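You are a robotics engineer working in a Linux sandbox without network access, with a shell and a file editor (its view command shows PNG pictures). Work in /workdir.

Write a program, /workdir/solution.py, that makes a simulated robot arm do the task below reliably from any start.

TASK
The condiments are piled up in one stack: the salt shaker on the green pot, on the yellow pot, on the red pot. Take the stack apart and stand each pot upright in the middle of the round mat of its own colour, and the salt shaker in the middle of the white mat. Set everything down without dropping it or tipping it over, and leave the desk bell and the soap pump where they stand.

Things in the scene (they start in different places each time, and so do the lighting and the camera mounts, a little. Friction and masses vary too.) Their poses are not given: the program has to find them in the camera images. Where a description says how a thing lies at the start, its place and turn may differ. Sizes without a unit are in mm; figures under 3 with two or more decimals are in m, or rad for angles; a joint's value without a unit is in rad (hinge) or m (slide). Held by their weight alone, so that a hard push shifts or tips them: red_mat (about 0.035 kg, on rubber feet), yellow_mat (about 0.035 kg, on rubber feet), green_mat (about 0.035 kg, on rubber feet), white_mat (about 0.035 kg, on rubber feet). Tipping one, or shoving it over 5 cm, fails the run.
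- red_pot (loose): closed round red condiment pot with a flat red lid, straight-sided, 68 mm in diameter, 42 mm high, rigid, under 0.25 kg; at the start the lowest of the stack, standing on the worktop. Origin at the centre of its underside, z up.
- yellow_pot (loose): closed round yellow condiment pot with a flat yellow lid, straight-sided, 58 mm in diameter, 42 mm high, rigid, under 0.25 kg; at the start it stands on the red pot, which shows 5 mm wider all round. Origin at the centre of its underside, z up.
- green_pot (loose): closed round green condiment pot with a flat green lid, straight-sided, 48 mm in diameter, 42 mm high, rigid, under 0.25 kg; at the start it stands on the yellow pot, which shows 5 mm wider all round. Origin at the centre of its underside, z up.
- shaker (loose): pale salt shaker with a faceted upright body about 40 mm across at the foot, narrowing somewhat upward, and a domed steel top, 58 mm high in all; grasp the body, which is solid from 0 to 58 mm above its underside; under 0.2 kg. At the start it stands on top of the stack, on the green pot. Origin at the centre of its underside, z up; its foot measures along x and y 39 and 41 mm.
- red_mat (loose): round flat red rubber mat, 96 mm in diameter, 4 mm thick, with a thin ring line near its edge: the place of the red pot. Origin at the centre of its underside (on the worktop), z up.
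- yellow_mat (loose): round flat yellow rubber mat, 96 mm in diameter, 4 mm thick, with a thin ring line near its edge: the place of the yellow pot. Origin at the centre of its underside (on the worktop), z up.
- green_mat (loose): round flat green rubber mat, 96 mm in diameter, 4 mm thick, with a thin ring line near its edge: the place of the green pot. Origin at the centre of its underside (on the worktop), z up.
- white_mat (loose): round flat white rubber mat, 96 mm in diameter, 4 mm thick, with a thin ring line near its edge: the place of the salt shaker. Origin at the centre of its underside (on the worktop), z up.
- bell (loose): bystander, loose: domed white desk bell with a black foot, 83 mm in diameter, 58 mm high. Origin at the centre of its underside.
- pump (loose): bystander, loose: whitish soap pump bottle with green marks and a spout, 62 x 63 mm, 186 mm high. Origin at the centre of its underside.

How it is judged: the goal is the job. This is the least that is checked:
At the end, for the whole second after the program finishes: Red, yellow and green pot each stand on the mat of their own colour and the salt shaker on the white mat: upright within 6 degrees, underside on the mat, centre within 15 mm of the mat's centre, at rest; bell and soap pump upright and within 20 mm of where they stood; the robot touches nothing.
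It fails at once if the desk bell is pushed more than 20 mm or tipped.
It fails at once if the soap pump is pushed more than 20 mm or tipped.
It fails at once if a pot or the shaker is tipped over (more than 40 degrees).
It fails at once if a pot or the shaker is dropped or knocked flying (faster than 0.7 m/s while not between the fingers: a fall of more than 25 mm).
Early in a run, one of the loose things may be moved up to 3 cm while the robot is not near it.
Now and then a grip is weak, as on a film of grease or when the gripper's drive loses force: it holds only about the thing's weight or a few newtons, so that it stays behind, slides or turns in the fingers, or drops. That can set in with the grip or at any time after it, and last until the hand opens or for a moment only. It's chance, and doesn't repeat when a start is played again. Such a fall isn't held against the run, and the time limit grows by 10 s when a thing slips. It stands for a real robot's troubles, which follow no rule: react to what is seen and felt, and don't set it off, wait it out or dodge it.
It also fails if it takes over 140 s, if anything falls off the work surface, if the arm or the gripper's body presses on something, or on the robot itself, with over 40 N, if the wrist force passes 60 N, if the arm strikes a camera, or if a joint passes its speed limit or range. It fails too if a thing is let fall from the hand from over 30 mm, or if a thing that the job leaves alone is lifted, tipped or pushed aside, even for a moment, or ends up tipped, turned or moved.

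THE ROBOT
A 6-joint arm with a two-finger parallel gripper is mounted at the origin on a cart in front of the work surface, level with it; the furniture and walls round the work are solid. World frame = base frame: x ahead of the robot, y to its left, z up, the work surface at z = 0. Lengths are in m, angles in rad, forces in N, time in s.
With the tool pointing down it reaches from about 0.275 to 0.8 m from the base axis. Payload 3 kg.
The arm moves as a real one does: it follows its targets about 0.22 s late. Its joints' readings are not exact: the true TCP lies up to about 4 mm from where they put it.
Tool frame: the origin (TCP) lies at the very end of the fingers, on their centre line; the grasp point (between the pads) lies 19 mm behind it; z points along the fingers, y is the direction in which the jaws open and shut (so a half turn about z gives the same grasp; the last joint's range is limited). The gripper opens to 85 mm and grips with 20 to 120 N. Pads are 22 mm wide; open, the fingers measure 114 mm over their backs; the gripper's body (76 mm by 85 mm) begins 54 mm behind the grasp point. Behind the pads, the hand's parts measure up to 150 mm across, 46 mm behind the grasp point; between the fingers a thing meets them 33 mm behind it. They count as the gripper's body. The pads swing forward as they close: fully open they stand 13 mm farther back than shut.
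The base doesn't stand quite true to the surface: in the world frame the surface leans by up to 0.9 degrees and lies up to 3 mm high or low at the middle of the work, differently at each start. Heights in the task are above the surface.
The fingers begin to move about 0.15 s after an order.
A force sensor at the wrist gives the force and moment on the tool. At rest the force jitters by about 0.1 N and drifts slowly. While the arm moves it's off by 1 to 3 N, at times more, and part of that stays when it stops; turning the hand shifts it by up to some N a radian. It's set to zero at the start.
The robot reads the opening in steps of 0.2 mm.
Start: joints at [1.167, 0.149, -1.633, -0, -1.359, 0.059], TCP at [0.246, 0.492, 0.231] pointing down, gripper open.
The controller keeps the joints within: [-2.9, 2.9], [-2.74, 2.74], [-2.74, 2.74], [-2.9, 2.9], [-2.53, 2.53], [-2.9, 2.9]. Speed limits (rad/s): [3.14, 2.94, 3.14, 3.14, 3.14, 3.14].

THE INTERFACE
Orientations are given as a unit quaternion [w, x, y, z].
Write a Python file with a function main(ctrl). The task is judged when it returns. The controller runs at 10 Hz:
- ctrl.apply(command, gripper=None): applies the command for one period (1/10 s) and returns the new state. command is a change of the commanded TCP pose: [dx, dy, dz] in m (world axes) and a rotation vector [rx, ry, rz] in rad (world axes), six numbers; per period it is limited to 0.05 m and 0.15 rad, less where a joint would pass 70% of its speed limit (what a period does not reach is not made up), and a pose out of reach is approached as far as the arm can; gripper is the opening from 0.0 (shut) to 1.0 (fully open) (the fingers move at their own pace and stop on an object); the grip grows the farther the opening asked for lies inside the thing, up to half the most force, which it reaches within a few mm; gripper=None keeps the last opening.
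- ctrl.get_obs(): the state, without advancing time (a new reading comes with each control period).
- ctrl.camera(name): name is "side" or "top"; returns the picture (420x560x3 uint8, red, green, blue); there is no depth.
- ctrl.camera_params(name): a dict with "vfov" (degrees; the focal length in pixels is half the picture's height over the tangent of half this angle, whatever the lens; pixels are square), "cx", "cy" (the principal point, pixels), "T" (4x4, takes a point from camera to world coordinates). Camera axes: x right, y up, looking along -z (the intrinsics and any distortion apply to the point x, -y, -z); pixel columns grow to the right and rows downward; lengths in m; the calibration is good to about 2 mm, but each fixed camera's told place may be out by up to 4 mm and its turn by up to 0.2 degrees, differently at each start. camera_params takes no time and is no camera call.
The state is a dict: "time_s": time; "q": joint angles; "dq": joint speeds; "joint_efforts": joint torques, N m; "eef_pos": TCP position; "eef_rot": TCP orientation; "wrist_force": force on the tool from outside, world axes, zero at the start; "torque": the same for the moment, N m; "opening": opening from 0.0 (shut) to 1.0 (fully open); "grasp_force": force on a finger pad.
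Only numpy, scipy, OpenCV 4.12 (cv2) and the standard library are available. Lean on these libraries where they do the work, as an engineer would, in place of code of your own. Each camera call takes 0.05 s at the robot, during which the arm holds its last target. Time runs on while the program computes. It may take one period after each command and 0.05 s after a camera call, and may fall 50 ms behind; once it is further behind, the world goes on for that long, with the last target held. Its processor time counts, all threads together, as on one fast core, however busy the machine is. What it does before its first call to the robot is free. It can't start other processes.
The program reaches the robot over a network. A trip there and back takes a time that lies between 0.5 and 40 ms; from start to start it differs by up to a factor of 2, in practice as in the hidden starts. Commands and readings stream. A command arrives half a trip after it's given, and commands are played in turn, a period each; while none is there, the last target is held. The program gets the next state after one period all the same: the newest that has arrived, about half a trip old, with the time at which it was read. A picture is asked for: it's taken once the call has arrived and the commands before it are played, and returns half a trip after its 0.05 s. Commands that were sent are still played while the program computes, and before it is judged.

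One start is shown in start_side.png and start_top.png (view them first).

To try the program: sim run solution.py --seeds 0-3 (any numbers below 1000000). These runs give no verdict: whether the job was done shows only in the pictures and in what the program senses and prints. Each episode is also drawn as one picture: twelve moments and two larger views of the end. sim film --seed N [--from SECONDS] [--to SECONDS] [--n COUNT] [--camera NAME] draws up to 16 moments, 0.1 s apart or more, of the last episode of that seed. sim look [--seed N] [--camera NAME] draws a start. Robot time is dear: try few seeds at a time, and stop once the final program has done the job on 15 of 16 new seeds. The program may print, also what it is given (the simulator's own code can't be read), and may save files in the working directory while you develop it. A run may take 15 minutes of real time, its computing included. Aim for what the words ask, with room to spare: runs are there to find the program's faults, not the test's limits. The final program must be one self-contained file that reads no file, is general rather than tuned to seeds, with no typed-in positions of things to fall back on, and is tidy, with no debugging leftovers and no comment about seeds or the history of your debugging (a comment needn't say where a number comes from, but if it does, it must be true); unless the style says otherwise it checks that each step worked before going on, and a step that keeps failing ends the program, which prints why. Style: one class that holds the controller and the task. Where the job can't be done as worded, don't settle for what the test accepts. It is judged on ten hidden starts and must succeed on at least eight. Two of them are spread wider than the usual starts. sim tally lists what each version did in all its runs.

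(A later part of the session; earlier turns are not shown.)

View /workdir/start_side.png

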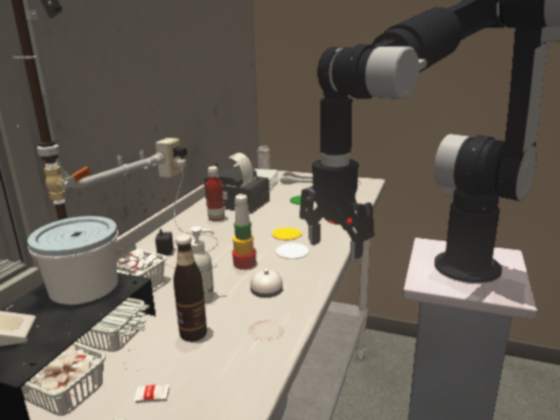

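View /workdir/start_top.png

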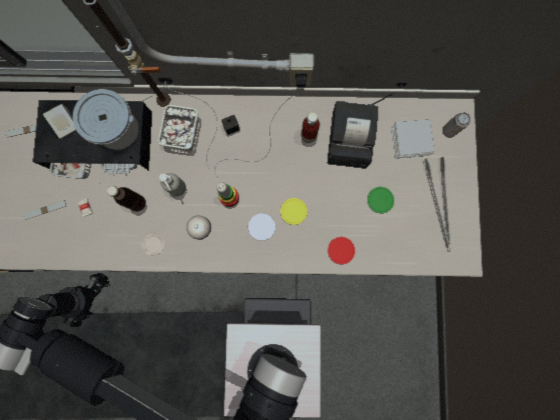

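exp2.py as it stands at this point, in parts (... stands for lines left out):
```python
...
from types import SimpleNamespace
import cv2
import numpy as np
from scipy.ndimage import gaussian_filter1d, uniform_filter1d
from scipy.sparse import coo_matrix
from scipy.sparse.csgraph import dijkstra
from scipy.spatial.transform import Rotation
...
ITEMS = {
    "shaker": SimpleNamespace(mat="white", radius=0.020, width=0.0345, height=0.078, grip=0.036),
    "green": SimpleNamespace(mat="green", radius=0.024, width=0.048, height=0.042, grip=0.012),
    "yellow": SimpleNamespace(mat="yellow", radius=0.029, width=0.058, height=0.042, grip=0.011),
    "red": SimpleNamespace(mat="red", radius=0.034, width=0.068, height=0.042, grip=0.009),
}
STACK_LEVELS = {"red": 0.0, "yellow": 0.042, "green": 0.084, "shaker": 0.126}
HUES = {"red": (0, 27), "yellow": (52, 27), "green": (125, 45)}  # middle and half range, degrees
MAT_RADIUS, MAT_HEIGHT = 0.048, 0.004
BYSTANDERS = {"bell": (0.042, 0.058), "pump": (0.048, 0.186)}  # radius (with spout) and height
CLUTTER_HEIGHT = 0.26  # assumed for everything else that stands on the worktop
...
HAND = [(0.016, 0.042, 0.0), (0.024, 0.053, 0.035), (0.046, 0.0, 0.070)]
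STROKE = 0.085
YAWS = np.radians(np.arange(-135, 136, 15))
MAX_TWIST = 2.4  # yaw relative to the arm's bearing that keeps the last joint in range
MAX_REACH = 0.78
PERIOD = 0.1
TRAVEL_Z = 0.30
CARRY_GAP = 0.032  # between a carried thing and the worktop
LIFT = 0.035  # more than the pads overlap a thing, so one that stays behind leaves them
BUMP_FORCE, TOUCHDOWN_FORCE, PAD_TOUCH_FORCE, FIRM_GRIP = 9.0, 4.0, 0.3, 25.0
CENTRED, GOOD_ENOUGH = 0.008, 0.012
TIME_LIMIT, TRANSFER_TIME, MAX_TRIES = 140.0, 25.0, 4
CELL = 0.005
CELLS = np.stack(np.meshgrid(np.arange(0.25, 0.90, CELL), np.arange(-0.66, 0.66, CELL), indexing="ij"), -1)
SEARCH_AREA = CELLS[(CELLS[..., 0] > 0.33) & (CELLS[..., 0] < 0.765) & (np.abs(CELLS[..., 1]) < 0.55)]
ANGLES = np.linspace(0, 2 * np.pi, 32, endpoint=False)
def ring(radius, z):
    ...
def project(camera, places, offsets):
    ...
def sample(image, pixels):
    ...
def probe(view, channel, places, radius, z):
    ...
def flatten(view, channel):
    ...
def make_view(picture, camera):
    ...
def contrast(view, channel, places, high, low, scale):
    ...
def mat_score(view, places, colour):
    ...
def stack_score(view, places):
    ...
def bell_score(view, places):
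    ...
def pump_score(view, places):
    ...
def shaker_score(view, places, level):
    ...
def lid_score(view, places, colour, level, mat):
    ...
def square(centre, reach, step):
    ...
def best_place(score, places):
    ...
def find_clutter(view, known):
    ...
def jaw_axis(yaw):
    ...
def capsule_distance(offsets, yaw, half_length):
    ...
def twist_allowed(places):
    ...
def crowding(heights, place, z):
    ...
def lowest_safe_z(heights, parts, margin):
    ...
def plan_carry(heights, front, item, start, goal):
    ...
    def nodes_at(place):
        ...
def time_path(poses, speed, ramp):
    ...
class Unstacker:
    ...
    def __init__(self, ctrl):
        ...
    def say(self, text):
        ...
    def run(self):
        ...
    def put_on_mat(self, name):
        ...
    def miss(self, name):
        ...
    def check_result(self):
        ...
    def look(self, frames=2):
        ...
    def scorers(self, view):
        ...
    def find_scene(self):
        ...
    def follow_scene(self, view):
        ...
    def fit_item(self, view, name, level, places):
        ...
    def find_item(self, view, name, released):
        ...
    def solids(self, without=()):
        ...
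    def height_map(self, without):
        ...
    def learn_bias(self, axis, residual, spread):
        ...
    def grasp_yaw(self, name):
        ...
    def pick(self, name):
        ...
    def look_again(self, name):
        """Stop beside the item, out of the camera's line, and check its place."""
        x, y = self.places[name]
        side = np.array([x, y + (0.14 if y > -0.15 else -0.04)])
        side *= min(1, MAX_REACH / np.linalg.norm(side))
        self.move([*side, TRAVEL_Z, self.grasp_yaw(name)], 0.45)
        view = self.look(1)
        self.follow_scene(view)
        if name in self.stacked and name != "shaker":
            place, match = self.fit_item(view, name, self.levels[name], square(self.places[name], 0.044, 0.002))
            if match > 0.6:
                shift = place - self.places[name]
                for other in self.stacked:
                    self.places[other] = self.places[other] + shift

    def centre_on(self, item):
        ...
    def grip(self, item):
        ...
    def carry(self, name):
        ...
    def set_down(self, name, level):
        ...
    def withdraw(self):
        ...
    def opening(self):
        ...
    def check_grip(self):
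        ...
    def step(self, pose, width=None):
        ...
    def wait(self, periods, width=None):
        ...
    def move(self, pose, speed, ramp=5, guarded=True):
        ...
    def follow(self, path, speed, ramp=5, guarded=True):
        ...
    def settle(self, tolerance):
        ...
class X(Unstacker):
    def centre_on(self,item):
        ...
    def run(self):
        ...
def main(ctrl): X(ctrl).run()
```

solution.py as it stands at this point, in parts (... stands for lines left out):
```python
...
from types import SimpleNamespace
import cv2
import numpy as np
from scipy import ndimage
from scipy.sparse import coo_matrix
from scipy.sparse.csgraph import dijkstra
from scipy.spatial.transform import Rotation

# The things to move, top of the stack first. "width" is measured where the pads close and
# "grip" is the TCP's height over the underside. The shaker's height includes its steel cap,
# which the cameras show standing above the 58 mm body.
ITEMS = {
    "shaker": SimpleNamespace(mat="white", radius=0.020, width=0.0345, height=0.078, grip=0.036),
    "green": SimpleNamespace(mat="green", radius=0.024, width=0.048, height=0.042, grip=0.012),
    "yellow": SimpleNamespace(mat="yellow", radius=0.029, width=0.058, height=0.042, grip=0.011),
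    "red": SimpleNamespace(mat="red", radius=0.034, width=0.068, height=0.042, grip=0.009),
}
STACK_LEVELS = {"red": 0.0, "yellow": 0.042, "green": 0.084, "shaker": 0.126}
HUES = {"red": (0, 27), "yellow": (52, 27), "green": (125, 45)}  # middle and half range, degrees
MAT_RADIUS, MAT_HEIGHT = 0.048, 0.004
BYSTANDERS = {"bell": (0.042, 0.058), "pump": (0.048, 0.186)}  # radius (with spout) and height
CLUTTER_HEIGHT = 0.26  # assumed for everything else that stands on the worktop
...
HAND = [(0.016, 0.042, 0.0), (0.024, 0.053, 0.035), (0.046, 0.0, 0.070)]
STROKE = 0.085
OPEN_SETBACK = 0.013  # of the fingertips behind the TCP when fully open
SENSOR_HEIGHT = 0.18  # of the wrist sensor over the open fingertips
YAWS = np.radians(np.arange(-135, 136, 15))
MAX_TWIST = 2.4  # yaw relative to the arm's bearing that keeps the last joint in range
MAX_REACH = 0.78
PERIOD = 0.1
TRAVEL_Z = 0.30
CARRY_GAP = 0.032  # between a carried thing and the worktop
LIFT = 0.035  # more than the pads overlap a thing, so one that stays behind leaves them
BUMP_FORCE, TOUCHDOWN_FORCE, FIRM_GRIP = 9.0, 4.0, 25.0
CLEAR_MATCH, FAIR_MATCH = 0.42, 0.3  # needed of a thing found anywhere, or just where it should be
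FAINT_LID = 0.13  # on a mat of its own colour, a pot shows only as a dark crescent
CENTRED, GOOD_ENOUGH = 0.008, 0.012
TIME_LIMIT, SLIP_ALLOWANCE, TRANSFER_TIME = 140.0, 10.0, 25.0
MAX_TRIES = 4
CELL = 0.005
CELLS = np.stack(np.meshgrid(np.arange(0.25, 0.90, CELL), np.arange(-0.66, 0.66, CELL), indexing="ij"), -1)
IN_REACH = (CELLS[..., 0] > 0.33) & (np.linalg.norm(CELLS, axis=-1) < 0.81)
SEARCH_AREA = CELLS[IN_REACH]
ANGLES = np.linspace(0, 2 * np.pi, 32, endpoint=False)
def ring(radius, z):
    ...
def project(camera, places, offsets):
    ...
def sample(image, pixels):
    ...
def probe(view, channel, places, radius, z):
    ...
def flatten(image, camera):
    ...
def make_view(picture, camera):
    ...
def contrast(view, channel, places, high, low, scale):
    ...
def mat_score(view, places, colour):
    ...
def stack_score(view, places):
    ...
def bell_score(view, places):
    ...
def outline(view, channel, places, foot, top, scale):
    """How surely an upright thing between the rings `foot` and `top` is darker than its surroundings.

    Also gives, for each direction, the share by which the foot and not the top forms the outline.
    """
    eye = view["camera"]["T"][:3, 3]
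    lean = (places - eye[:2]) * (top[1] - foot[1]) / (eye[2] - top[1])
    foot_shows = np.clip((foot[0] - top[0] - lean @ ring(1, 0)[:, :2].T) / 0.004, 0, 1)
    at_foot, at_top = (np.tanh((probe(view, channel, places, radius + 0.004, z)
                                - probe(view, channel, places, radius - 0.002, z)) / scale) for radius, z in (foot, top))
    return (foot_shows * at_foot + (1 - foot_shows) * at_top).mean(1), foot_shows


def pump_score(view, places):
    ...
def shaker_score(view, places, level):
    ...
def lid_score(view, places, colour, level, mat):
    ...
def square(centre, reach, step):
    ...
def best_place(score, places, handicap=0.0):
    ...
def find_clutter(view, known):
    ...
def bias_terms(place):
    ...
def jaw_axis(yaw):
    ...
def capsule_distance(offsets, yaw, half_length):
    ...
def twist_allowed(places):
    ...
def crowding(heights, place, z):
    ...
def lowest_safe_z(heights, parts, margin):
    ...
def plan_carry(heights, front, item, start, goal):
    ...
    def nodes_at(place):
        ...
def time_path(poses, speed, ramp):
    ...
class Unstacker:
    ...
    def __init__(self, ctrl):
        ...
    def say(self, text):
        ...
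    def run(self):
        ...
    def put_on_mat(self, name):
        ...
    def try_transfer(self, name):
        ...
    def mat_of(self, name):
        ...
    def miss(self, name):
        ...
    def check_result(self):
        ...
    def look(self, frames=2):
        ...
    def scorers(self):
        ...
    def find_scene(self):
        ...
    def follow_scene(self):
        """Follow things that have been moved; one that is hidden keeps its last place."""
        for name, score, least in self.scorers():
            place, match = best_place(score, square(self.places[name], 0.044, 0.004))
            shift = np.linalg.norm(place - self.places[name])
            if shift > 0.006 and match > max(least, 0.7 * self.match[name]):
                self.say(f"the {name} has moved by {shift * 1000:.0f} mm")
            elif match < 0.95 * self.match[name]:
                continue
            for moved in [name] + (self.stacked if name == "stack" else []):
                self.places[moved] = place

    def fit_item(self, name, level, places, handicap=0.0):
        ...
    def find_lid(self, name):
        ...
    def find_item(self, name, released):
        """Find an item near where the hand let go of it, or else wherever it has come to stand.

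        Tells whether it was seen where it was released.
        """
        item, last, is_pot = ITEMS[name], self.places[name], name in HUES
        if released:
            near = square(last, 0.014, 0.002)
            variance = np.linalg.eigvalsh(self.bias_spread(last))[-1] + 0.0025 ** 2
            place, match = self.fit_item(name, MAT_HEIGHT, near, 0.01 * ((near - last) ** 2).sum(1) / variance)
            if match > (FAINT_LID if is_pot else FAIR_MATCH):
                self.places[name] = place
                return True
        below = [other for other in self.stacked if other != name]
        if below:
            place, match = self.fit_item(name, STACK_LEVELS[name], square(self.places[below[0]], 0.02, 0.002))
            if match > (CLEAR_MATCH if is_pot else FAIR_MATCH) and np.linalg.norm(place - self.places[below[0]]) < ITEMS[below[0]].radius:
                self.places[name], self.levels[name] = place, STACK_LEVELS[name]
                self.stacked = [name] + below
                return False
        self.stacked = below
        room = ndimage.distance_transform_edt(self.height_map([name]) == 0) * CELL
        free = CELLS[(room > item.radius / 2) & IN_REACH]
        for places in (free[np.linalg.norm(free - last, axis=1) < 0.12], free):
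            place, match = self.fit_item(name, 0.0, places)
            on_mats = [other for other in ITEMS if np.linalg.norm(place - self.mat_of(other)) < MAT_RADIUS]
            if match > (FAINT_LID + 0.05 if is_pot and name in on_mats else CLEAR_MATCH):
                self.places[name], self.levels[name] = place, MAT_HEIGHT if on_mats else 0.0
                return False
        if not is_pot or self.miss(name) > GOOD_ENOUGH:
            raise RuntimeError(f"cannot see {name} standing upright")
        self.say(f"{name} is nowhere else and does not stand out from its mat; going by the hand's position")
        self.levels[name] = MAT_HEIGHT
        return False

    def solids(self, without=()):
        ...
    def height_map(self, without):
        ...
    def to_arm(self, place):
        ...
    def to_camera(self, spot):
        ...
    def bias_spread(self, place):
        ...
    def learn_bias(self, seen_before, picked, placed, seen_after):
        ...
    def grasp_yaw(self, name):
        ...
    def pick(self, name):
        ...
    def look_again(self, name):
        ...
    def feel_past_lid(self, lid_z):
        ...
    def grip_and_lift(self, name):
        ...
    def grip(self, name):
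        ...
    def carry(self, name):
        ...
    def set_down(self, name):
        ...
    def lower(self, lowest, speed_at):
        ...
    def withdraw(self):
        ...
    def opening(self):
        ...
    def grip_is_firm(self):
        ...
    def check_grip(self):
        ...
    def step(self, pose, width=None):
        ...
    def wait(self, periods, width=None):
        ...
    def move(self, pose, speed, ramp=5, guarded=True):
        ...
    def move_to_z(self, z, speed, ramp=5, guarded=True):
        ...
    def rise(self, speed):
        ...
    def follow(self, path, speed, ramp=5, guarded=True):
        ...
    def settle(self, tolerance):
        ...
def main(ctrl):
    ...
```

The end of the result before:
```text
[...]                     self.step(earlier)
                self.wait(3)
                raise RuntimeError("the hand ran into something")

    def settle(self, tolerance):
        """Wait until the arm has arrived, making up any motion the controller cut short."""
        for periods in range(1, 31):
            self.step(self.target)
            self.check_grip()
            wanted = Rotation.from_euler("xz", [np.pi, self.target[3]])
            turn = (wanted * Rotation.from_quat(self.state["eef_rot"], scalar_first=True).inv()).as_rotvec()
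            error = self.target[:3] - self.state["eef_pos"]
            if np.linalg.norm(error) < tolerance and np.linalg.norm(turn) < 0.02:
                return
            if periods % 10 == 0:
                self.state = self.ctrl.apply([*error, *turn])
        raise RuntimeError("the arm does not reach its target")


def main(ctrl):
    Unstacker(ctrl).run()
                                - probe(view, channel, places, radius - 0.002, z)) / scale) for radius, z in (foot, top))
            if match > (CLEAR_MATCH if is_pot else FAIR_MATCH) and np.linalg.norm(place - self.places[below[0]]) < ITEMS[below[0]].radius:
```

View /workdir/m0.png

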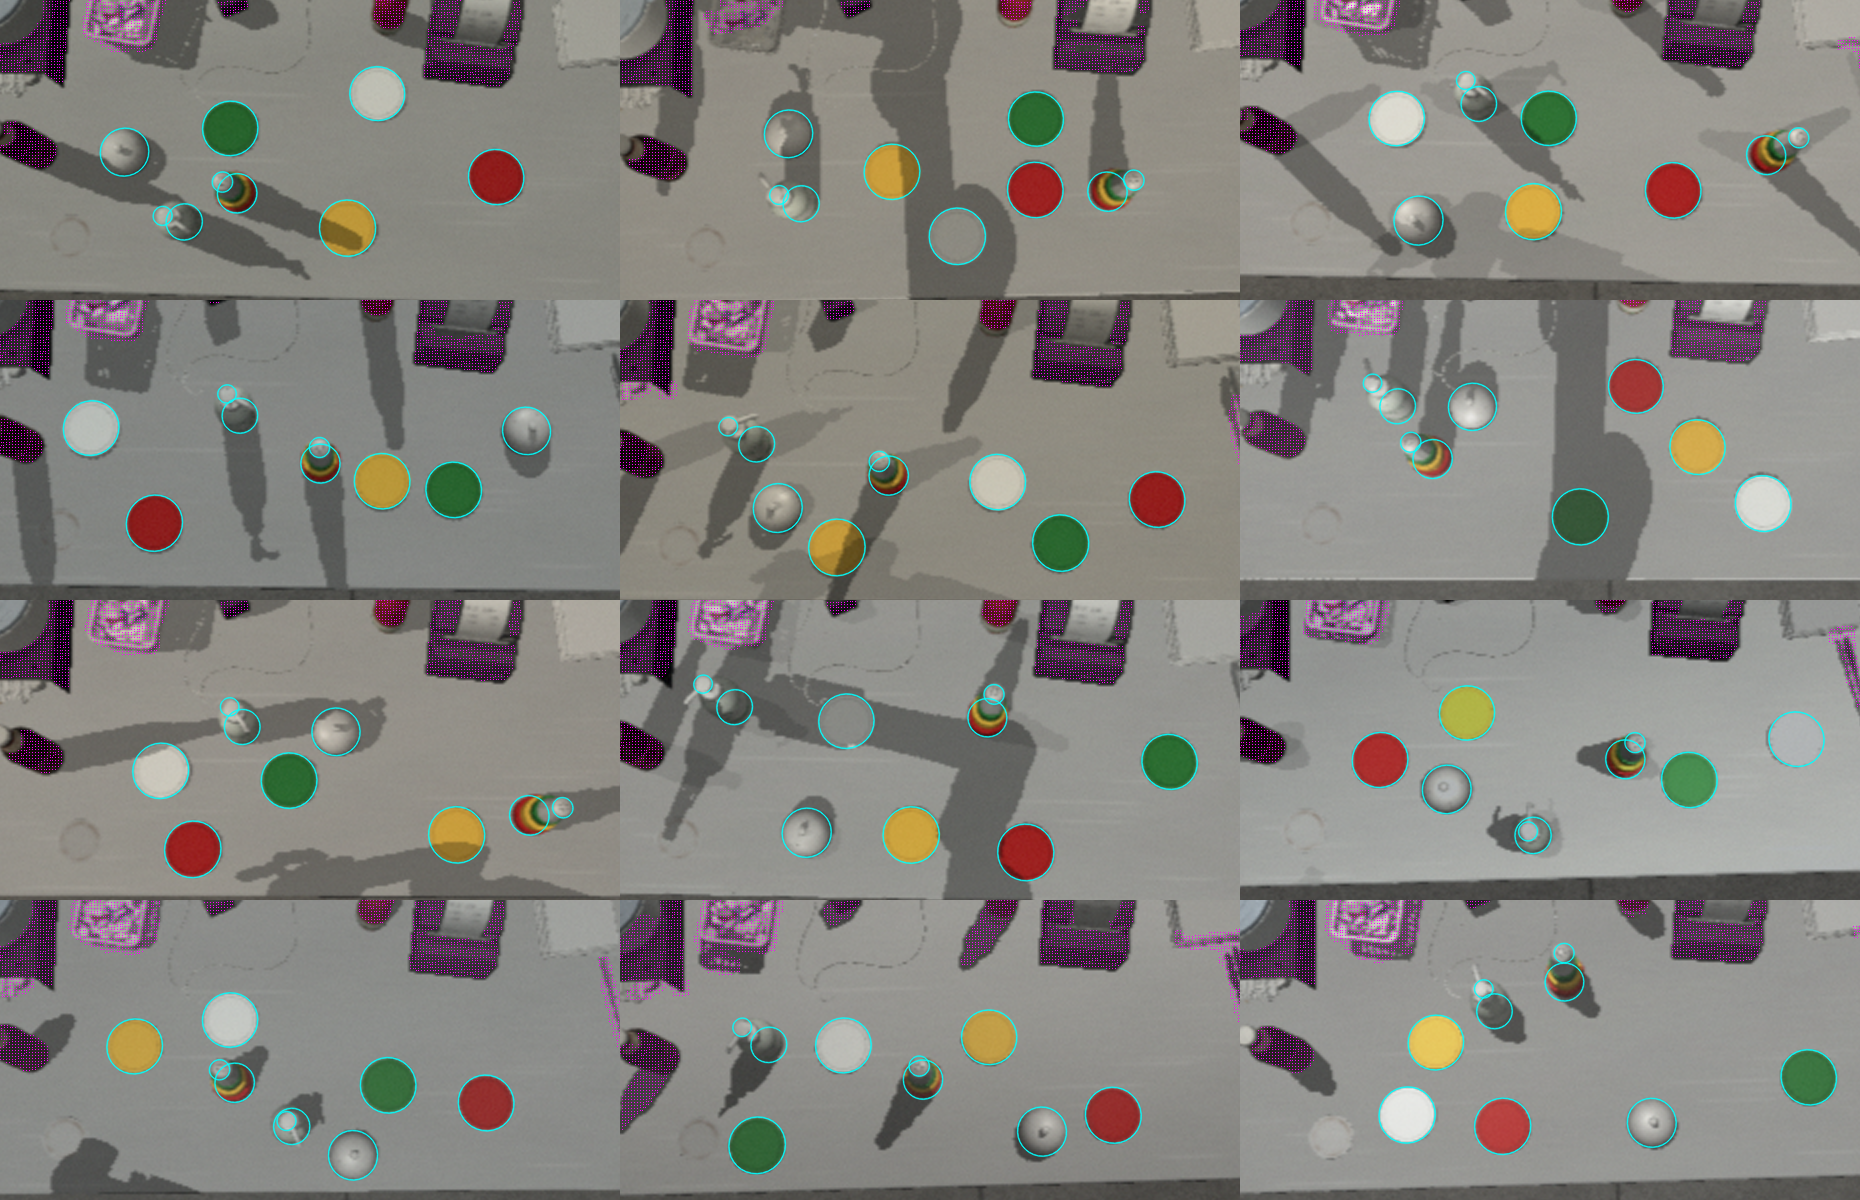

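```bash
cd /workdir; python3 - <<'E'
exec(open('ed.py').read())
rep('''    at_foot, at_top = (np.tanh((probe(view, channel, places, radius + 0.004, z)
                                - probe(view, channel, places, radius - 0.002, z)) / scale) for radius, z in (foot, top))
''','''    at_foot, at_top = (np.tanh((probe(view, channel, places, r + 0.004, z)
                                - probe(view, channel, places, r - 0.002, z)) / scale) for r, z in (foot, top))
''')
rep('''            if match > (CLEAR_MATCH if is_pot else FAIR_MATCH) and np.linalg.norm(place - self.places[below[0]]) < ITEMS[below[0]].radius:
''','''            supported = np.linalg.norm(place - self.places[below[0]]) < ITEMS[below[0]].radius
            if supported and match > (CLEAR_MATCH if is_pot else FAIR_MATCH):
''')
rep('''            shift = np.linalg.norm(place - self.places[name])
            if shift > 0.006 and match > max(least, 0.7 * self.match[name]):
                self.say(f"the {name} has moved by {shift * 1000:.0f} mm")
''','''            shift = place - self.places[name]
            if np.linalg.norm(shift) > 0.006 and match > max(least, 0.7 * self.match[name]):
                self.say(f"the {name} has moved by {np.linalg.norm(shift) * 1000:.0f} mm")
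''')
rep('''                self.places[moved] = place
''','''                self.places[moved] = self.places[moved] + shift
''')
rep('''"width" is measured where the pads close and''','''"width" is taken where the pads close and''')
save()
E
sed -n 285,430p solution.py; sim run solution.py --seeds 1000-1007
```

```text
        route.append(previous[route[-1]])
    i, j, k = np.unravel_index(route[::-1], cost.shape)

    along = np.r_[0, np.cumsum(np.linalg.norm(np.diff(places[i, j], axis=0), axis=1))]
    ramps = tight[i, j, k] - 3 * np.maximum(np.abs(along[:, None] - along) - 0.02, 0)
    path = np.c_[ndimage.gaussian_filter1d(places[i, j], 1, axis=0, mode="nearest"), ramps.max(1), YAWS[k]]
    path[0, :2], path[-1, :2] = start[:2], goal
    path[along < 0.03, 2] = np.maximum(path[along < 0.03, 2], start[2])
    return np.vstack([path, [*goal, low, path[-1, 3]]])


def time_path(poses, speed, ramp):
    """One pose per period along a polyline, speeding up and slowing down over `ramp` periods."""
    lengths = np.linalg.norm(np.diff(poses, axis=0) * [1, 1, 1, 0.35], axis=1)
    along = np.r_[0, np.cumsum(lengths + 1e-9)]
    stops = np.linspace(0, along[-1], int(np.ceil(along[-1] / (speed * PERIOD))) + 1)
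    even = np.stack([np.interp(stops, along, column) for column in poses.T], 1)
    padded = np.pad(even, ((ramp // 2, ramp // 2), (0, 0)), mode="edge")
    return ndimage.uniform_filter1d(padded, ramp, axis=0, mode="nearest")[1:]


class Unstacker:
    """Holds the controller and what is known of the scene, and does the task.

    Places are kept as the camera sees them; `to_arm` turns them into arm coordinates.
    A step that fails raises RuntimeError and is tried again from a fresh look.
    """

    def __init__(self, ctrl):
        self.ctrl = ctrl
        self.camera = ctrl.camera_params("top")
        self.state = ctrl.get_obs()
        tool = Rotation.from_quat(self.state["eef_rot"], scalar_first=True).as_matrix()
        self.target = np.r_[self.state["eef_pos"], np.arctan2(tool[1, 0], tool[0, 0])]
        self.lookout = np.r_[self.target[:2], TRAVEL_Z, self.target[3]]
        self.bias, self.bias_cov = np.zeros(6), np.diag(np.repeat([0.004, 0.006, 0.006], 2) ** 2)
        self.places = {}  # of items, mats and bystanders
        self.match = {}  # how well each mat and bystander, and the stack, matched when first found
        self.levels = dict(STACK_LEVELS)  # height of each item's underside
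        self.stacked = list(ITEMS)  # the items not yet taken off the stack
        self.view, self.front, self.clutter = None, None, None
        self.held, self.held_width = None, None
        self.deadline = TIME_LIMIT

    def say(self, text):
        print(f"{self.state['time_s']:5.1f} s  {text}")

    # ------------------------------------------------------------ the task

    def run(self):
        try:
            self.find_scene()
            for name in ITEMS:
                self.put_on_mat(name)
            self.check_result()
        except RuntimeError as error:
            self.say(f"stopped: {error}")

    def put_on_mat(self, name):
        if name in HUES:
            self.find_lid(name)
        for _ in range(MAX_TRIES):
            transfer = self.try_transfer(name)
            self.withdraw()
            self.look()
            self.follow_scene()
            if self.find_item(name, released=transfer is not None):
                self.learn_bias(*transfer, self.places[name])
            miss = self.miss(name)
            self.say(f"{name} stands {miss * 1000:.0f} mm from the middle of its mat")
            spare_time = self.deadline - self.state["time_s"] - TRANSFER_TIME * (len(self.stacked) + 1)
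            if miss < CENTRED or (miss < GOOD_ENOUGH and spare_time < 5):
                return
            if self.state["time_s"] > self.deadline:
                raise RuntimeError("out of time")
        raise RuntimeError(f"{name} is not on its mat after {MAX_TRIES} tries")

    def try_transfer(self, name):
        """Gives where the item was seen and the hand's pose at either end, or None if it went wrong."""
        try:
            self.pick(name)
            seen, picked = self.places[name], self.target
            self.carry(name)
            self.set_down(name)
            return seen, picked, self.target
        except RuntimeError as error:
            if self.held:
                raise RuntimeError(f"{error}, and {name} cannot be put down safely") from error
            self.say(f"{name}: {error}")
            return None

    def mat_of(self, name):
        return self.places[ITEMS[name].mat + " mat"]

    def miss(self, name):
        return np.linalg.norm(self.places[name] - self.mat_of(name))

    def check_result(self):
        self.look()
        for name in ITEMS:
            self.find_item(name, released=True)
        misses = ", ".join(f"{name} {self.miss(name) * 1000:.0f} mm" for name in ITEMS)
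        if max(map(self.miss, ITEMS)) > GOOD_ENOUGH:
            raise RuntimeError(f"not everything has stayed in the middle of its mat: {misses}")
        self.say(f"done; off centre: {misses}")

    # ------------------------------------------------------------ knowing the scene

    def look(self, frames=2):
        picture = np.mean([self.ctrl.camera("top") for _ in range(frames)], axis=0, dtype=np.float32)
        self.view = make_view(picture, self.camera)

    def scorers(self):
        """Name, scoring function and least believable score of each thing that stands on the worktop."""
        view = self.view
        for item in ITEMS.values():
            yield item.mat + " mat", lambda places, colour=item.mat: mat_score(view, places, colour), 0.35
        if len(self.stacked) == len(ITEMS):
            yield "stack", lambda places: stack_score(view, places), 0.25
        yield "pump", lambda places: pump_score(view, places), 0.22
        yield "bell", lambda places: bell_score(view, places), 0.42

    def find_scene(self):
        for _ in range(MAX_TRIES):
            self.look()
            free, missing = SEARCH_AREA, []
            for name, score, least in self.scorers():
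                self.places[name], self.match[name] = best_place(score, free)
                free = free[np.linalg.norm(free - self.places[name], axis=1) > 0.065]
                if self.match[name] < least:
                    missing.append(name)
            if not missing:
                break
            self.move(self.lookout, 0.2)
        else:
            raise RuntimeError("cannot find: " + ", ".join(missing))
        for name in ITEMS:
            self.places[name] = self.places["stack"]
        mats = [(self.mat_of(name), MAT_RADIUS, MAT_HEIGHT) for name in ITEMS]
        self.front, self.clutter = find_clutter(self.view, mats + self.solids())

    def follow_scene(self):
        """Follow things that have been moved; one that is hidden keeps its last place."""
        for name, score, least in self.scorers():
            place, match = best_place(score, square(self.places[name], 0.044, 0.004))
            shift = place - self.places[name]
seed 1000: ran (84.38 s, 1.38 s of it while the program computed)
  peaks (forces smoothed over 0.04 s; joint_speed as a share of its limit): {'wrist_N': 15.39, 'joint_speed': 0.32}
  printed:
      9.6 s  the red mat has moved by 20 mm
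     21.6 s  shaker stands 2 mm from the middle of its mat
     40.9 s  green stands 1 mm from the middle of its mat
     59.8 s  yellow is nowhere else and does not stand out from its mat; going by the hand's position
     59.8 s  yellow stands 0 mm from the middle of its mat
     82.7 s  red stands 2 mm from the middle of its mat
     82.7 s  yellow is nowhere else and does not stand out from its mat; going by the hand's position
     82.7 s  done; off centre: shaker 2 mm, green 1 mm, yellow 0 mm, red 2 mm
seed 1001: ran (85.98 s, 1.18 s of it while the program computed)
  peaks (forces smoothed over 0.04 s; joint_speed as a share of its limit): {'wrist_N': 13.42, 'joint_speed': 0.31}
  printed:
      3.2 s  the white mat has moved by 17 mm
     21.6 s  shaker stands 7 mm from the middle of its mat
     43.9 s  green stands 4 mm from the middle of its mat
     62.5 s  yellow stands 4 mm from the middle of its mat
     84.4 s  red stands 3 mm from the middle of its mat
     84.4 s  done; off centre: shaker 7 mm, green 4 mm, yellow 4 mm, red 3 mm
seed 1002: ran (85.88 s, 1.19 s of it while the program computed)
  peaks (forces smoothed over 0.04 s; joint_speed as a share of its limit): {'wrist_N': 17.24, 'joint_speed': 0.27}
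  printed:
      3.3 s  the yellow mat has moved by 28 mm
     21.4 s  shaker stands 3 mm from the middle of its mat
     42.8 s  green stands 2 mm from the middle of its mat
     61.6 s  yellow stands 2 mm from the middle of its mat
     84.2 s  red stands 5 mm from the middle of its mat
     84.2 s  done; off centre: shaker 3 mm, green 3 mm, yellow 2 mm, red 5 mm
seed 1003: ran (98.62 s, 1.18 s of it while the program computed)
  peaks (forces smoothed over 0.04 s; joint_speed as a share of its limit): {'wrist_N': 16.78, 'joint_speed': 0.37}
  printed:
      9.9 s  the green mat has moved by 20 mm
     26.2 s  shaker stands 3 mm from the middle of its mat
     47.5 s  green stands 3 mm from the middle of its mat
     68.6 s  yellow stands 2 mm from the middle of its mat
     97.0 s  red stands 2 mm from the middle of its mat
     97.0 s  done; off centre: shaker 3 mm, green 2 mm, yellow 2 mm, red 2 mm
seed 1004: ran (90.2 s, 1.13 s of it while the program computed)
  peaks (forces smoothed over 0.04 s; joint_speed as a share of its limit): {'wrist_N': 17.07, 'joint_speed': 0.32}
  printed:
      2.8 s  the red mat has moved by 23 mm
     23.4 s  shaker stands 7 mm from the middle of its mat
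     44.4 s  green stands 2 mm from the middle of its mat
     67.5 s  yellow stands 3 mm from the middle of its mat
     88.6 s  red stands 2 mm from the middle of its mat
     88.6 s  done; off centre: shaker 7 mm, green 2 mm, yellow 3 mm, red 2 mm
seed 1005: ran (86.22 s, 1.23 s of it while the program computed)
  peaks (forces smoothed over 0.04 s; joint_speed as a share of its limit): {'wrist_N': 13.99, 'joint_speed': 0.26}
  printed:
      3.2 s  the white mat has moved by 18 mm
     20.6 s  shaker stands 6 mm from the middle of its mat
     41.7 s  green stands 3 mm from the middle of its mat
     60.5 s  yellow stands 3 mm from the middle of its mat
     84.6 s  red stands 2 mm from the middle of its mat
     84.6 s  done; off centre: shaker 6 mm, green 3 mm, yellow 3 mm, red 2 mm
seed 1006: ran (90.13 s, 1.23 s of it while the program computed)
  peaks (forces smoothed over 0.04 s; joint_speed as a share of its limit): {'wrist_N': 13.39, 'joint_speed': 0.41}
  printed:
      3.2 s  the green mat has moved by 30 mm
      3.2 s  the pump has moved by 6 mm
     22.9 s  shaker stands 1 mm from the middle of its mat
     43.7 s  green stands 2 mm from the middle of its mat
     62.3 s  yellow stands 4 mm from the middle of its mat
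     88.5 s  red stands 1 mm from the middle of its mat
     88.5 s  done; off centre: shaker 0 mm, green 2 mm, yellow 4 mm, red 1 mm
seed 1007: ran (91.04 s, 1.23 s of it while the program computed)
  peaks (forces smoothed over 0.04 s; joint_speed as a share of its limit): {'wrist_N': 21.14, 'joint_speed': 0.29}
  printed:
      9.5 s  the green mat has moved by 18 mm
     20.8 s  shaker stands 4 mm from the middle of its mat
     29.5 s  green: weak grip; putting it back and gripping again
     49.5 s  green stands 3 mm from the middle of its mat
     68.8 s  yellow stands 3 mm from the middle of its mat
     89.4 s  red stands 1 mm from the middle of its mat
     89.4 s  done; off centre: shaker 4 mm, green 2 mm, yellow 3 mm, red 1 mm
seed 1000 drawn, picture: /workdir/pics/film_42_1000.png
seed 1001 drawn, picture: /workdir/pics/film_42_1001.png
seed 1002 drawn, picture: /workdir/pics/film_42_1002.png
seed 1003 drawn, picture: /workdir/pics/film_42_1003.png
seed 1004 drawn, picture: /workdir/pics/film_42_1004.png
seed 1005 drawn, picture: /workdir/pics/film_42_1005.png
seed 1006 drawn, picture: /workdir/pics/film_42_1006.png
seed 1007 drawn, picture: /workdir/pics/film_42_1007.png
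8 run
```

```bash
cd /workdir; sim run solution.py --seeds 1008-1015 | grep -v "stands [0-7] mm\|drawn"; cat > mont.py <<'E'
import cv2,glob,numpy as np
fs=sorted(glob.glob('pics/film_*_10??.png'),key=lambda f:f[-8:])
for b in range(2):
    T=[]
    for f in fs[8*b:8*b+8]:
        im=cv2.imread(f);t=cv2.resize(im[820:990,110:490],None,fx=1.7,fy=1.7,interpolation=cv2.INTER_CUBIC);s=cv2.resize(im[850:1020,780:1000],(330,t.shape[0]),interpolation=cv2.INTER_CUBIC)
        t=np.hstack([t,s]);cv2.putText(t,f[-8:-4],(5,20),0,.7,(255,0,0),2);T.append(t)
    cv2.imwrite('m%d.png'%b,np.vstack([np.hstack(T[i:i+2]) for i in range(0,8,2)]))
E
python3 mont.py
```

View /workdir/m0.png

View /workdir/m1.png

```text
seed 1008: ran (91.96 s, 1.28 s of it while the program computed)
  peaks (forces smoothed over 0.04 s; joint_speed as a share of its limit): {'wrist_N': 21.43, 'joint_speed': 0.31}
  printed:
     22.8 s  the green mat has moved by 29 mm
     90.2 s  red is nowhere else and does not stand out from its mat; going by the hand's position
     90.2 s  red is nowhere else and does not stand out from its mat; going by the hand's position
     90.2 s  done; off centre: shaker 3 mm, green 7 mm, yellow 1 mm, red 0 mm
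seed 1009: ran (85.48 s, 1.19 s of it while the program computed)
  peaks (forces smoothed over 0.04 s; joint_speed as a share of its limit): {'wrist_N': 16.78, 'joint_speed': 0.33}
  printed:
      3.0 s  the yellow mat has moved by 24 mm
     83.9 s  done; off centre: shaker 5 mm, green 2 mm, yellow 5 mm, red 1 mm
seed 1010: ran (92.55 s, 1.22 s of it while the program computed)
  peaks (forces smoothed over 0.04 s; joint_speed as a share of its limit): {'wrist_N': 14.15, 'joint_speed': 0.37}
  printed:
      3.1 s  the red mat has moved by 20 mm
      9.6 s  shaker: weak grip; putting it back and gripping again
     90.9 s  done; off centre: shaker 1 mm, green 0 mm, yellow 2 mm, red 3 mm
seed 1011: ran (95.12 s, 1.21 s of it while the program computed)
  peaks (forces smoothed over 0.04 s; joint_speed as a share of its limit): {'wrist_N': 20.52, 'joint_speed': 0.35}
  printed:
      2.9 s  the yellow mat has moved by 23 mm
     93.5 s  done; off centre: shaker 2 mm, green 6 mm, yellow 4 mm, red 2 mm
seed 1012: ran (84.54 s, 1.19 s of it while the program computed)
  peaks (forces smoothed over 0.04 s; joint_speed as a share of its limit): {'wrist_N': 20.28, 'joint_speed': 0.29}
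  printed:
     21.0 s  the green mat has moved by 23 mm
     41.2 s  green stands 8 mm from the middle of its mat
     82.9 s  done; off centre: shaker 3 mm, green 7 mm, yellow 4 mm, red 1 mm
seed 1013: ran (89.2 s, 1.11 s of it while the program computed)
  peaks (forces smoothed over 0.04 s; joint_speed as a share of its limit): {'wrist_N': 15.62, 'joint_speed': 0.26}
  printed:
      2.7 s  the yellow mat has moved by 16 mm
     87.6 s  done; off centre: shaker 3 mm, green 1 mm, yellow 1 mm, red 2 mm
seed 1014: ran (90.28 s, 1.2 s of it while the program computed)
  peaks (forces smoothed over 0.04 s; joint_speed as a share of its limit): {'wrist_N': 19.21, 'joint_speed': 0.34}
  printed:
      3.4 s  the red mat has moved by 17 mm
     88.6 s  done; off centre: shaker 1 mm, green 2 mm, yellow 2 mm, red 3 mm
seed 1015: ran (90.84 s, 1.17 s of it while the program computed)
  peaks (forces smoothed over 0.04 s; joint_speed as a share of its limit): {'wrist_N': 14.17, 'joint_speed': 0.29}
  printed:
      3.1 s  the green mat has moved by 21 mm
     89.3 s  done; off centre: shaker 3 mm, green 6 mm, yellow 2 mm, red 2 mm
8 run
```

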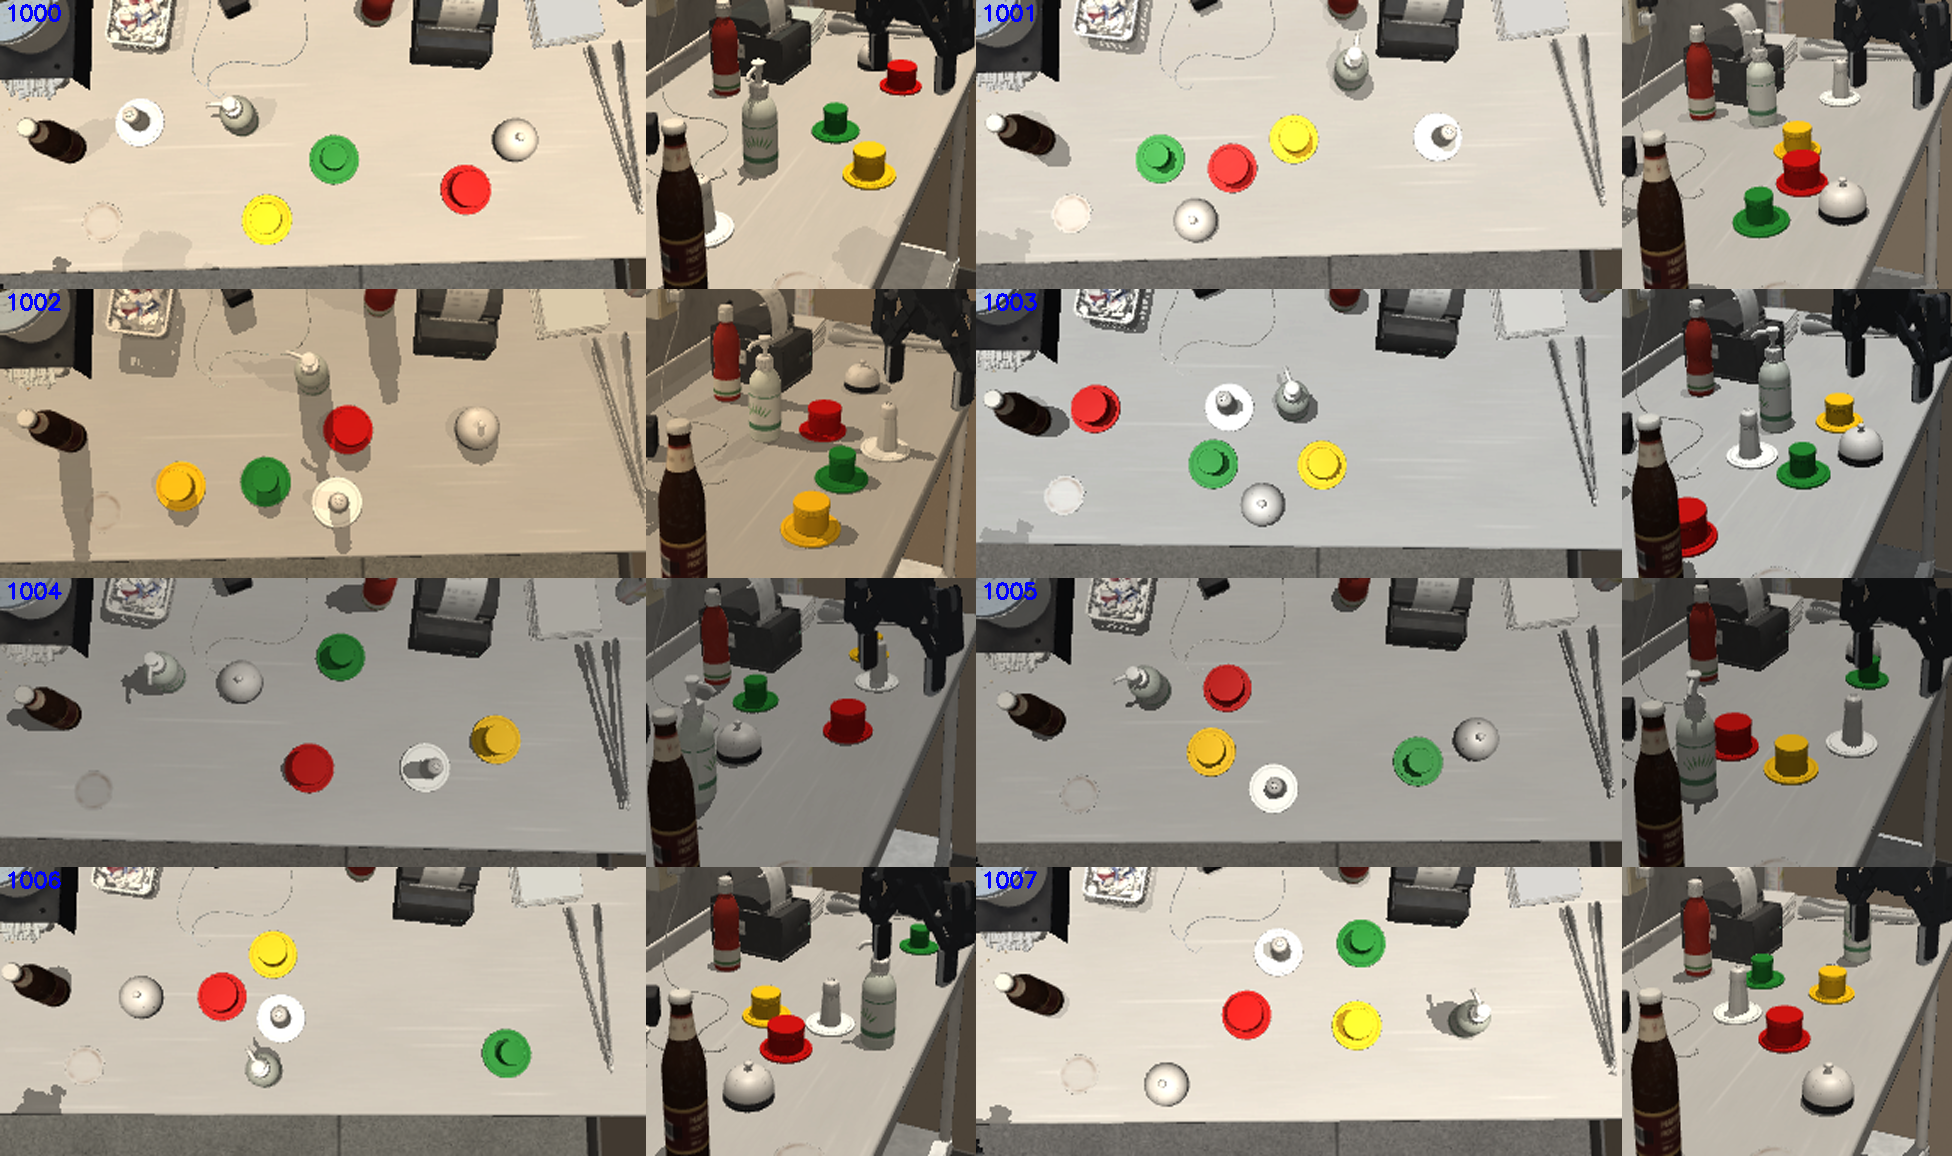

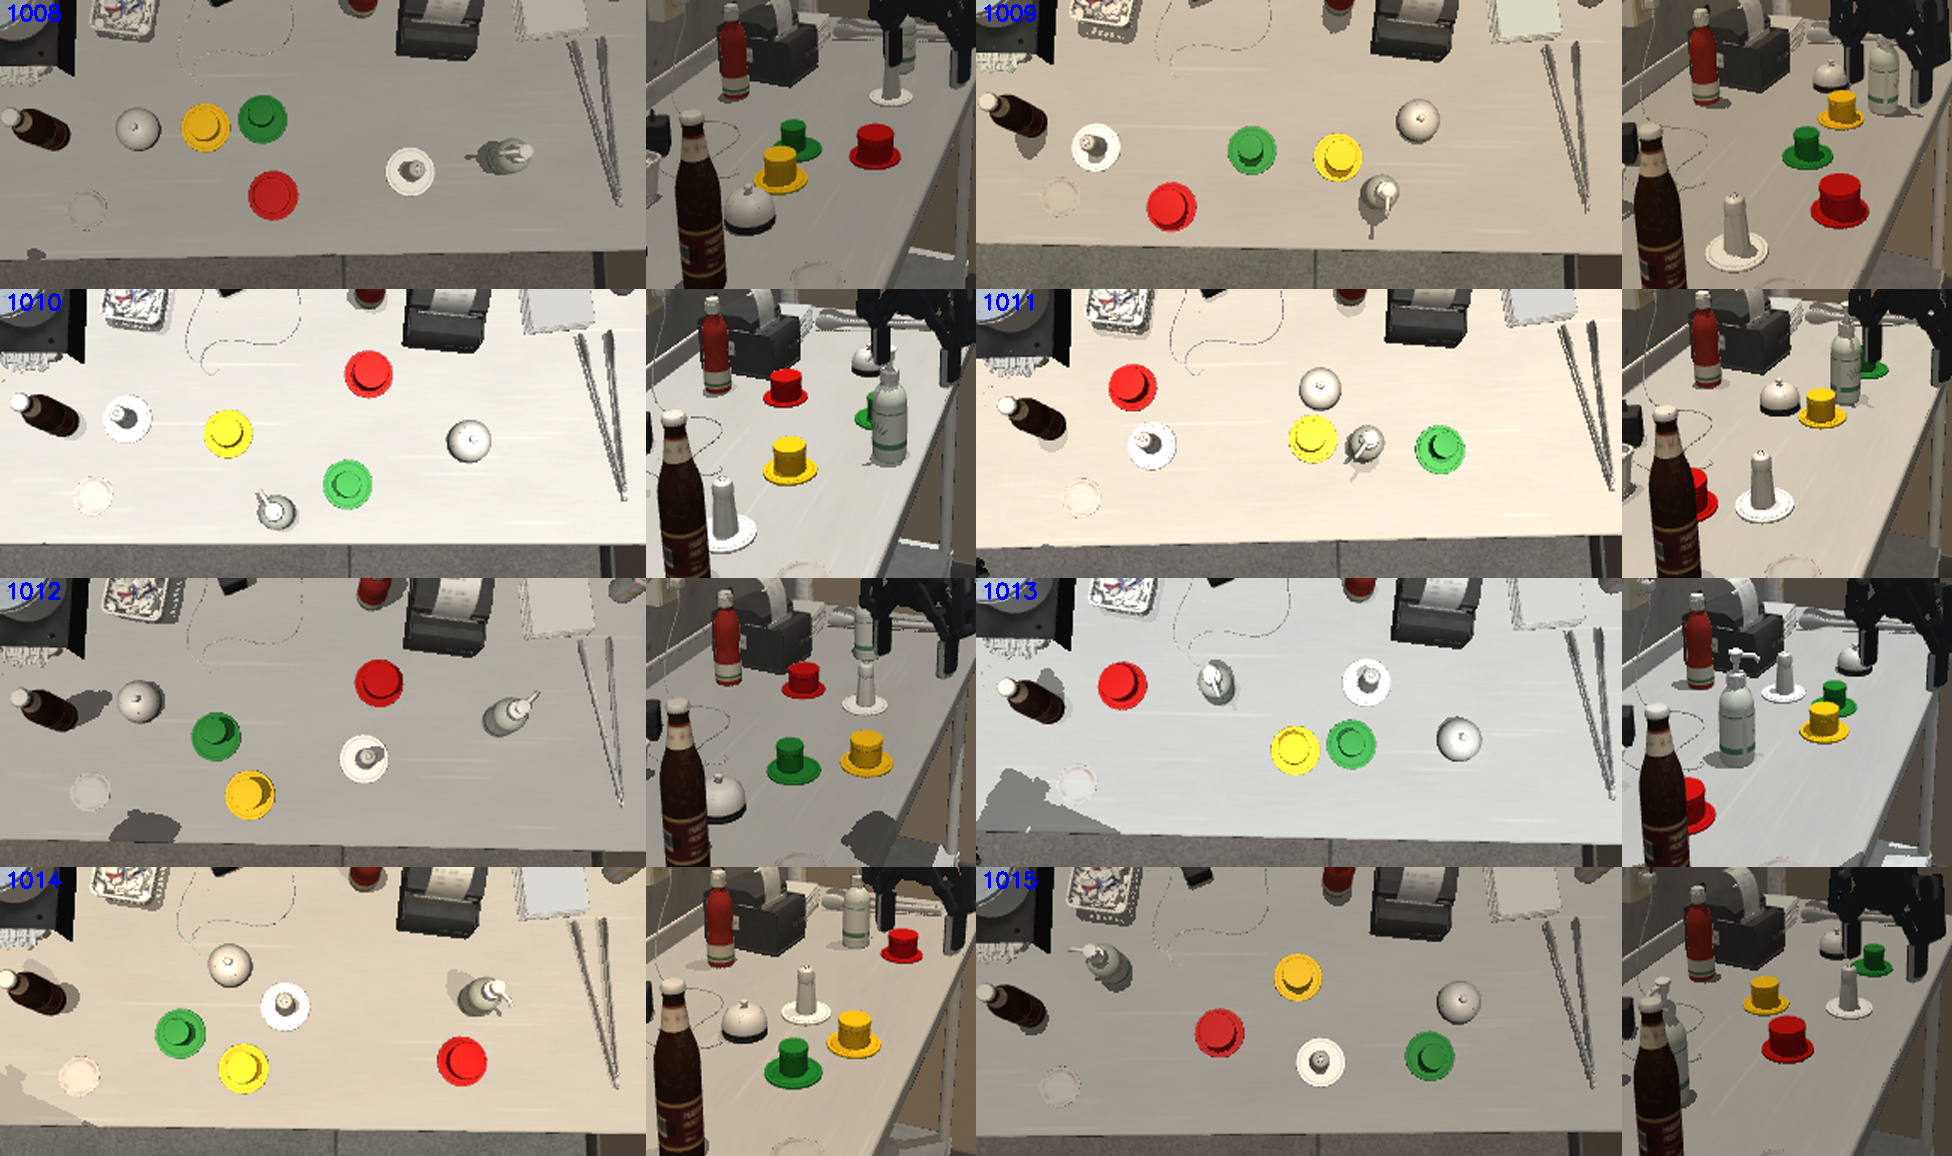

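```bash
cd /workdir; sim tally | tail -25; sim film --seed 1011 --camera top --n 2; sim film --seed 1006 --camera top --n 2; ls -t pics | head -2; python3 - <<'E'
import cv2,glob,os,numpy as np
fs=sorted(glob.glob('pics/*'),key=os.path.getmtime)[-2:]
I=[cv2.imread(f) for f in fs];print(fs,[i.shape for i in I]);cv2.imwrite('m0.png',np.vstack(I))
E
```

View /workdir/m0.png

```text
version 1, cap.py: 2 runs, on seeds 0-1; peak wrist force 0 N, highest fall 0 mm, largest shift of a thing to be left alone 0 mm
version 2, cap.py: 14 runs, on seeds 2-15; peak wrist force 0 N, highest fall 0 mm, largest shift of a thing to be left alone 1 mm
version 3, exp.py: 1 runs, on seeds 0; peak wrist force 58 N, highest fall 0 mm, largest shift of a thing to be left alone 0 mm
version 4, exp2.py: 1 runs, on seeds 0; peak wrist force 14 N, highest fall 0 mm, largest shift of a thing to be left alone 0 mm
version 5, dev.py: 4 runs, on seeds 1-4; peak wrist force 47 N, highest fall 0 mm, largest shift of a thing to be left alone 1 mm
version 6, dev.py: 6 runs, on seeds 2-7; peak wrist force 32 N, highest fall 0 mm, largest shift of a thing to be left alone 1 mm
version 7, inj.py: 2 runs, on seeds 0-1; peak wrist force 21 N, highest fall 0 mm, largest shift of a thing to be left alone 0 mm
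version 8, dev.py: 4 runs, on seeds 106,111,146,151; peak wrist force 26 N, highest fall 0 mm, largest shift of a thing to be left alone 0 mm
version 9, solution.py as it stands: 16 runs, on seeds 1000-1015; peak wrist force 21 N, highest fall 0 mm, largest shift of a thing to be left alone 0 mm
picture: /workdir/pics/part_0_1011.png
picture: /workdir/pics/part_1_1006.png
part_1_1006.png
part_0_1011.png
['pics/part_0_1011.png', 'pics/part_1_1006.png'] [(450, 1200, 3), (450, 1200, 3)]
```

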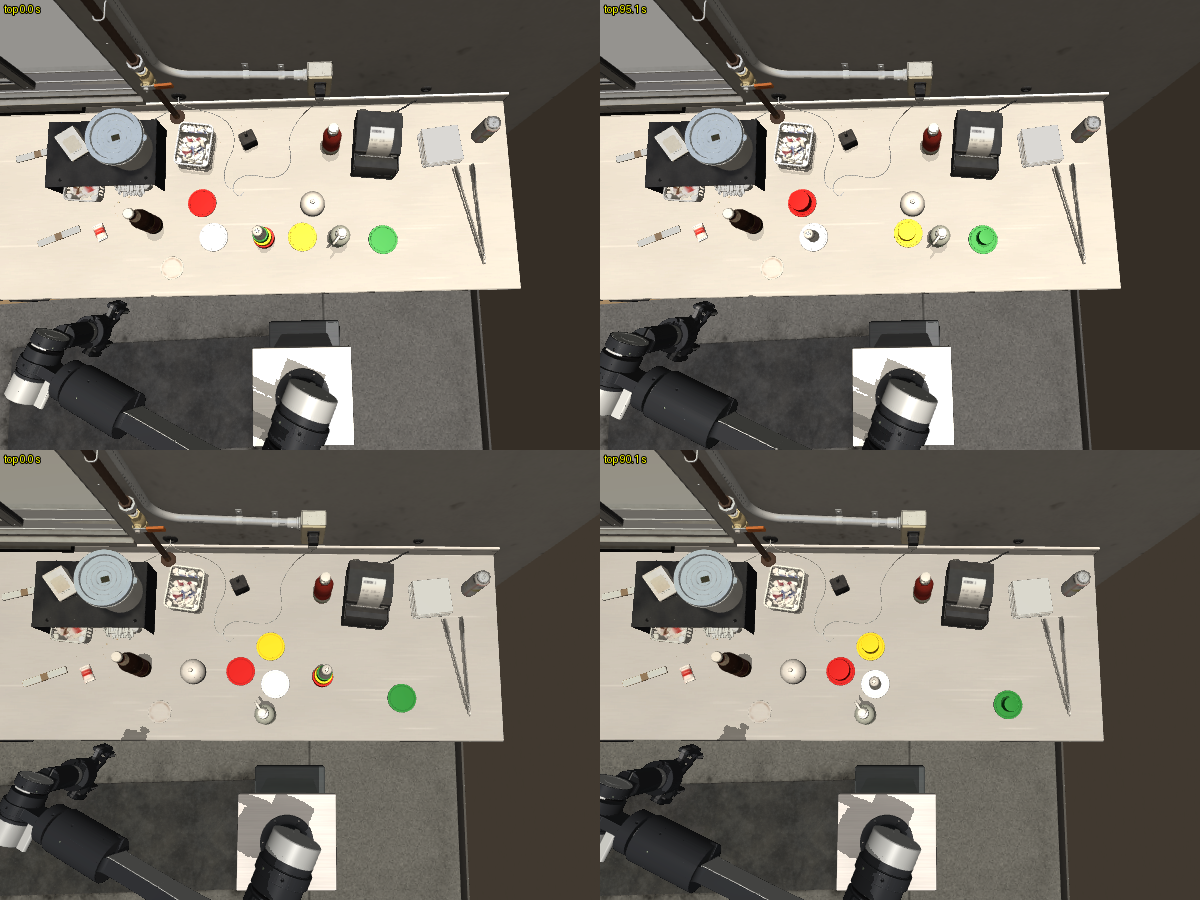

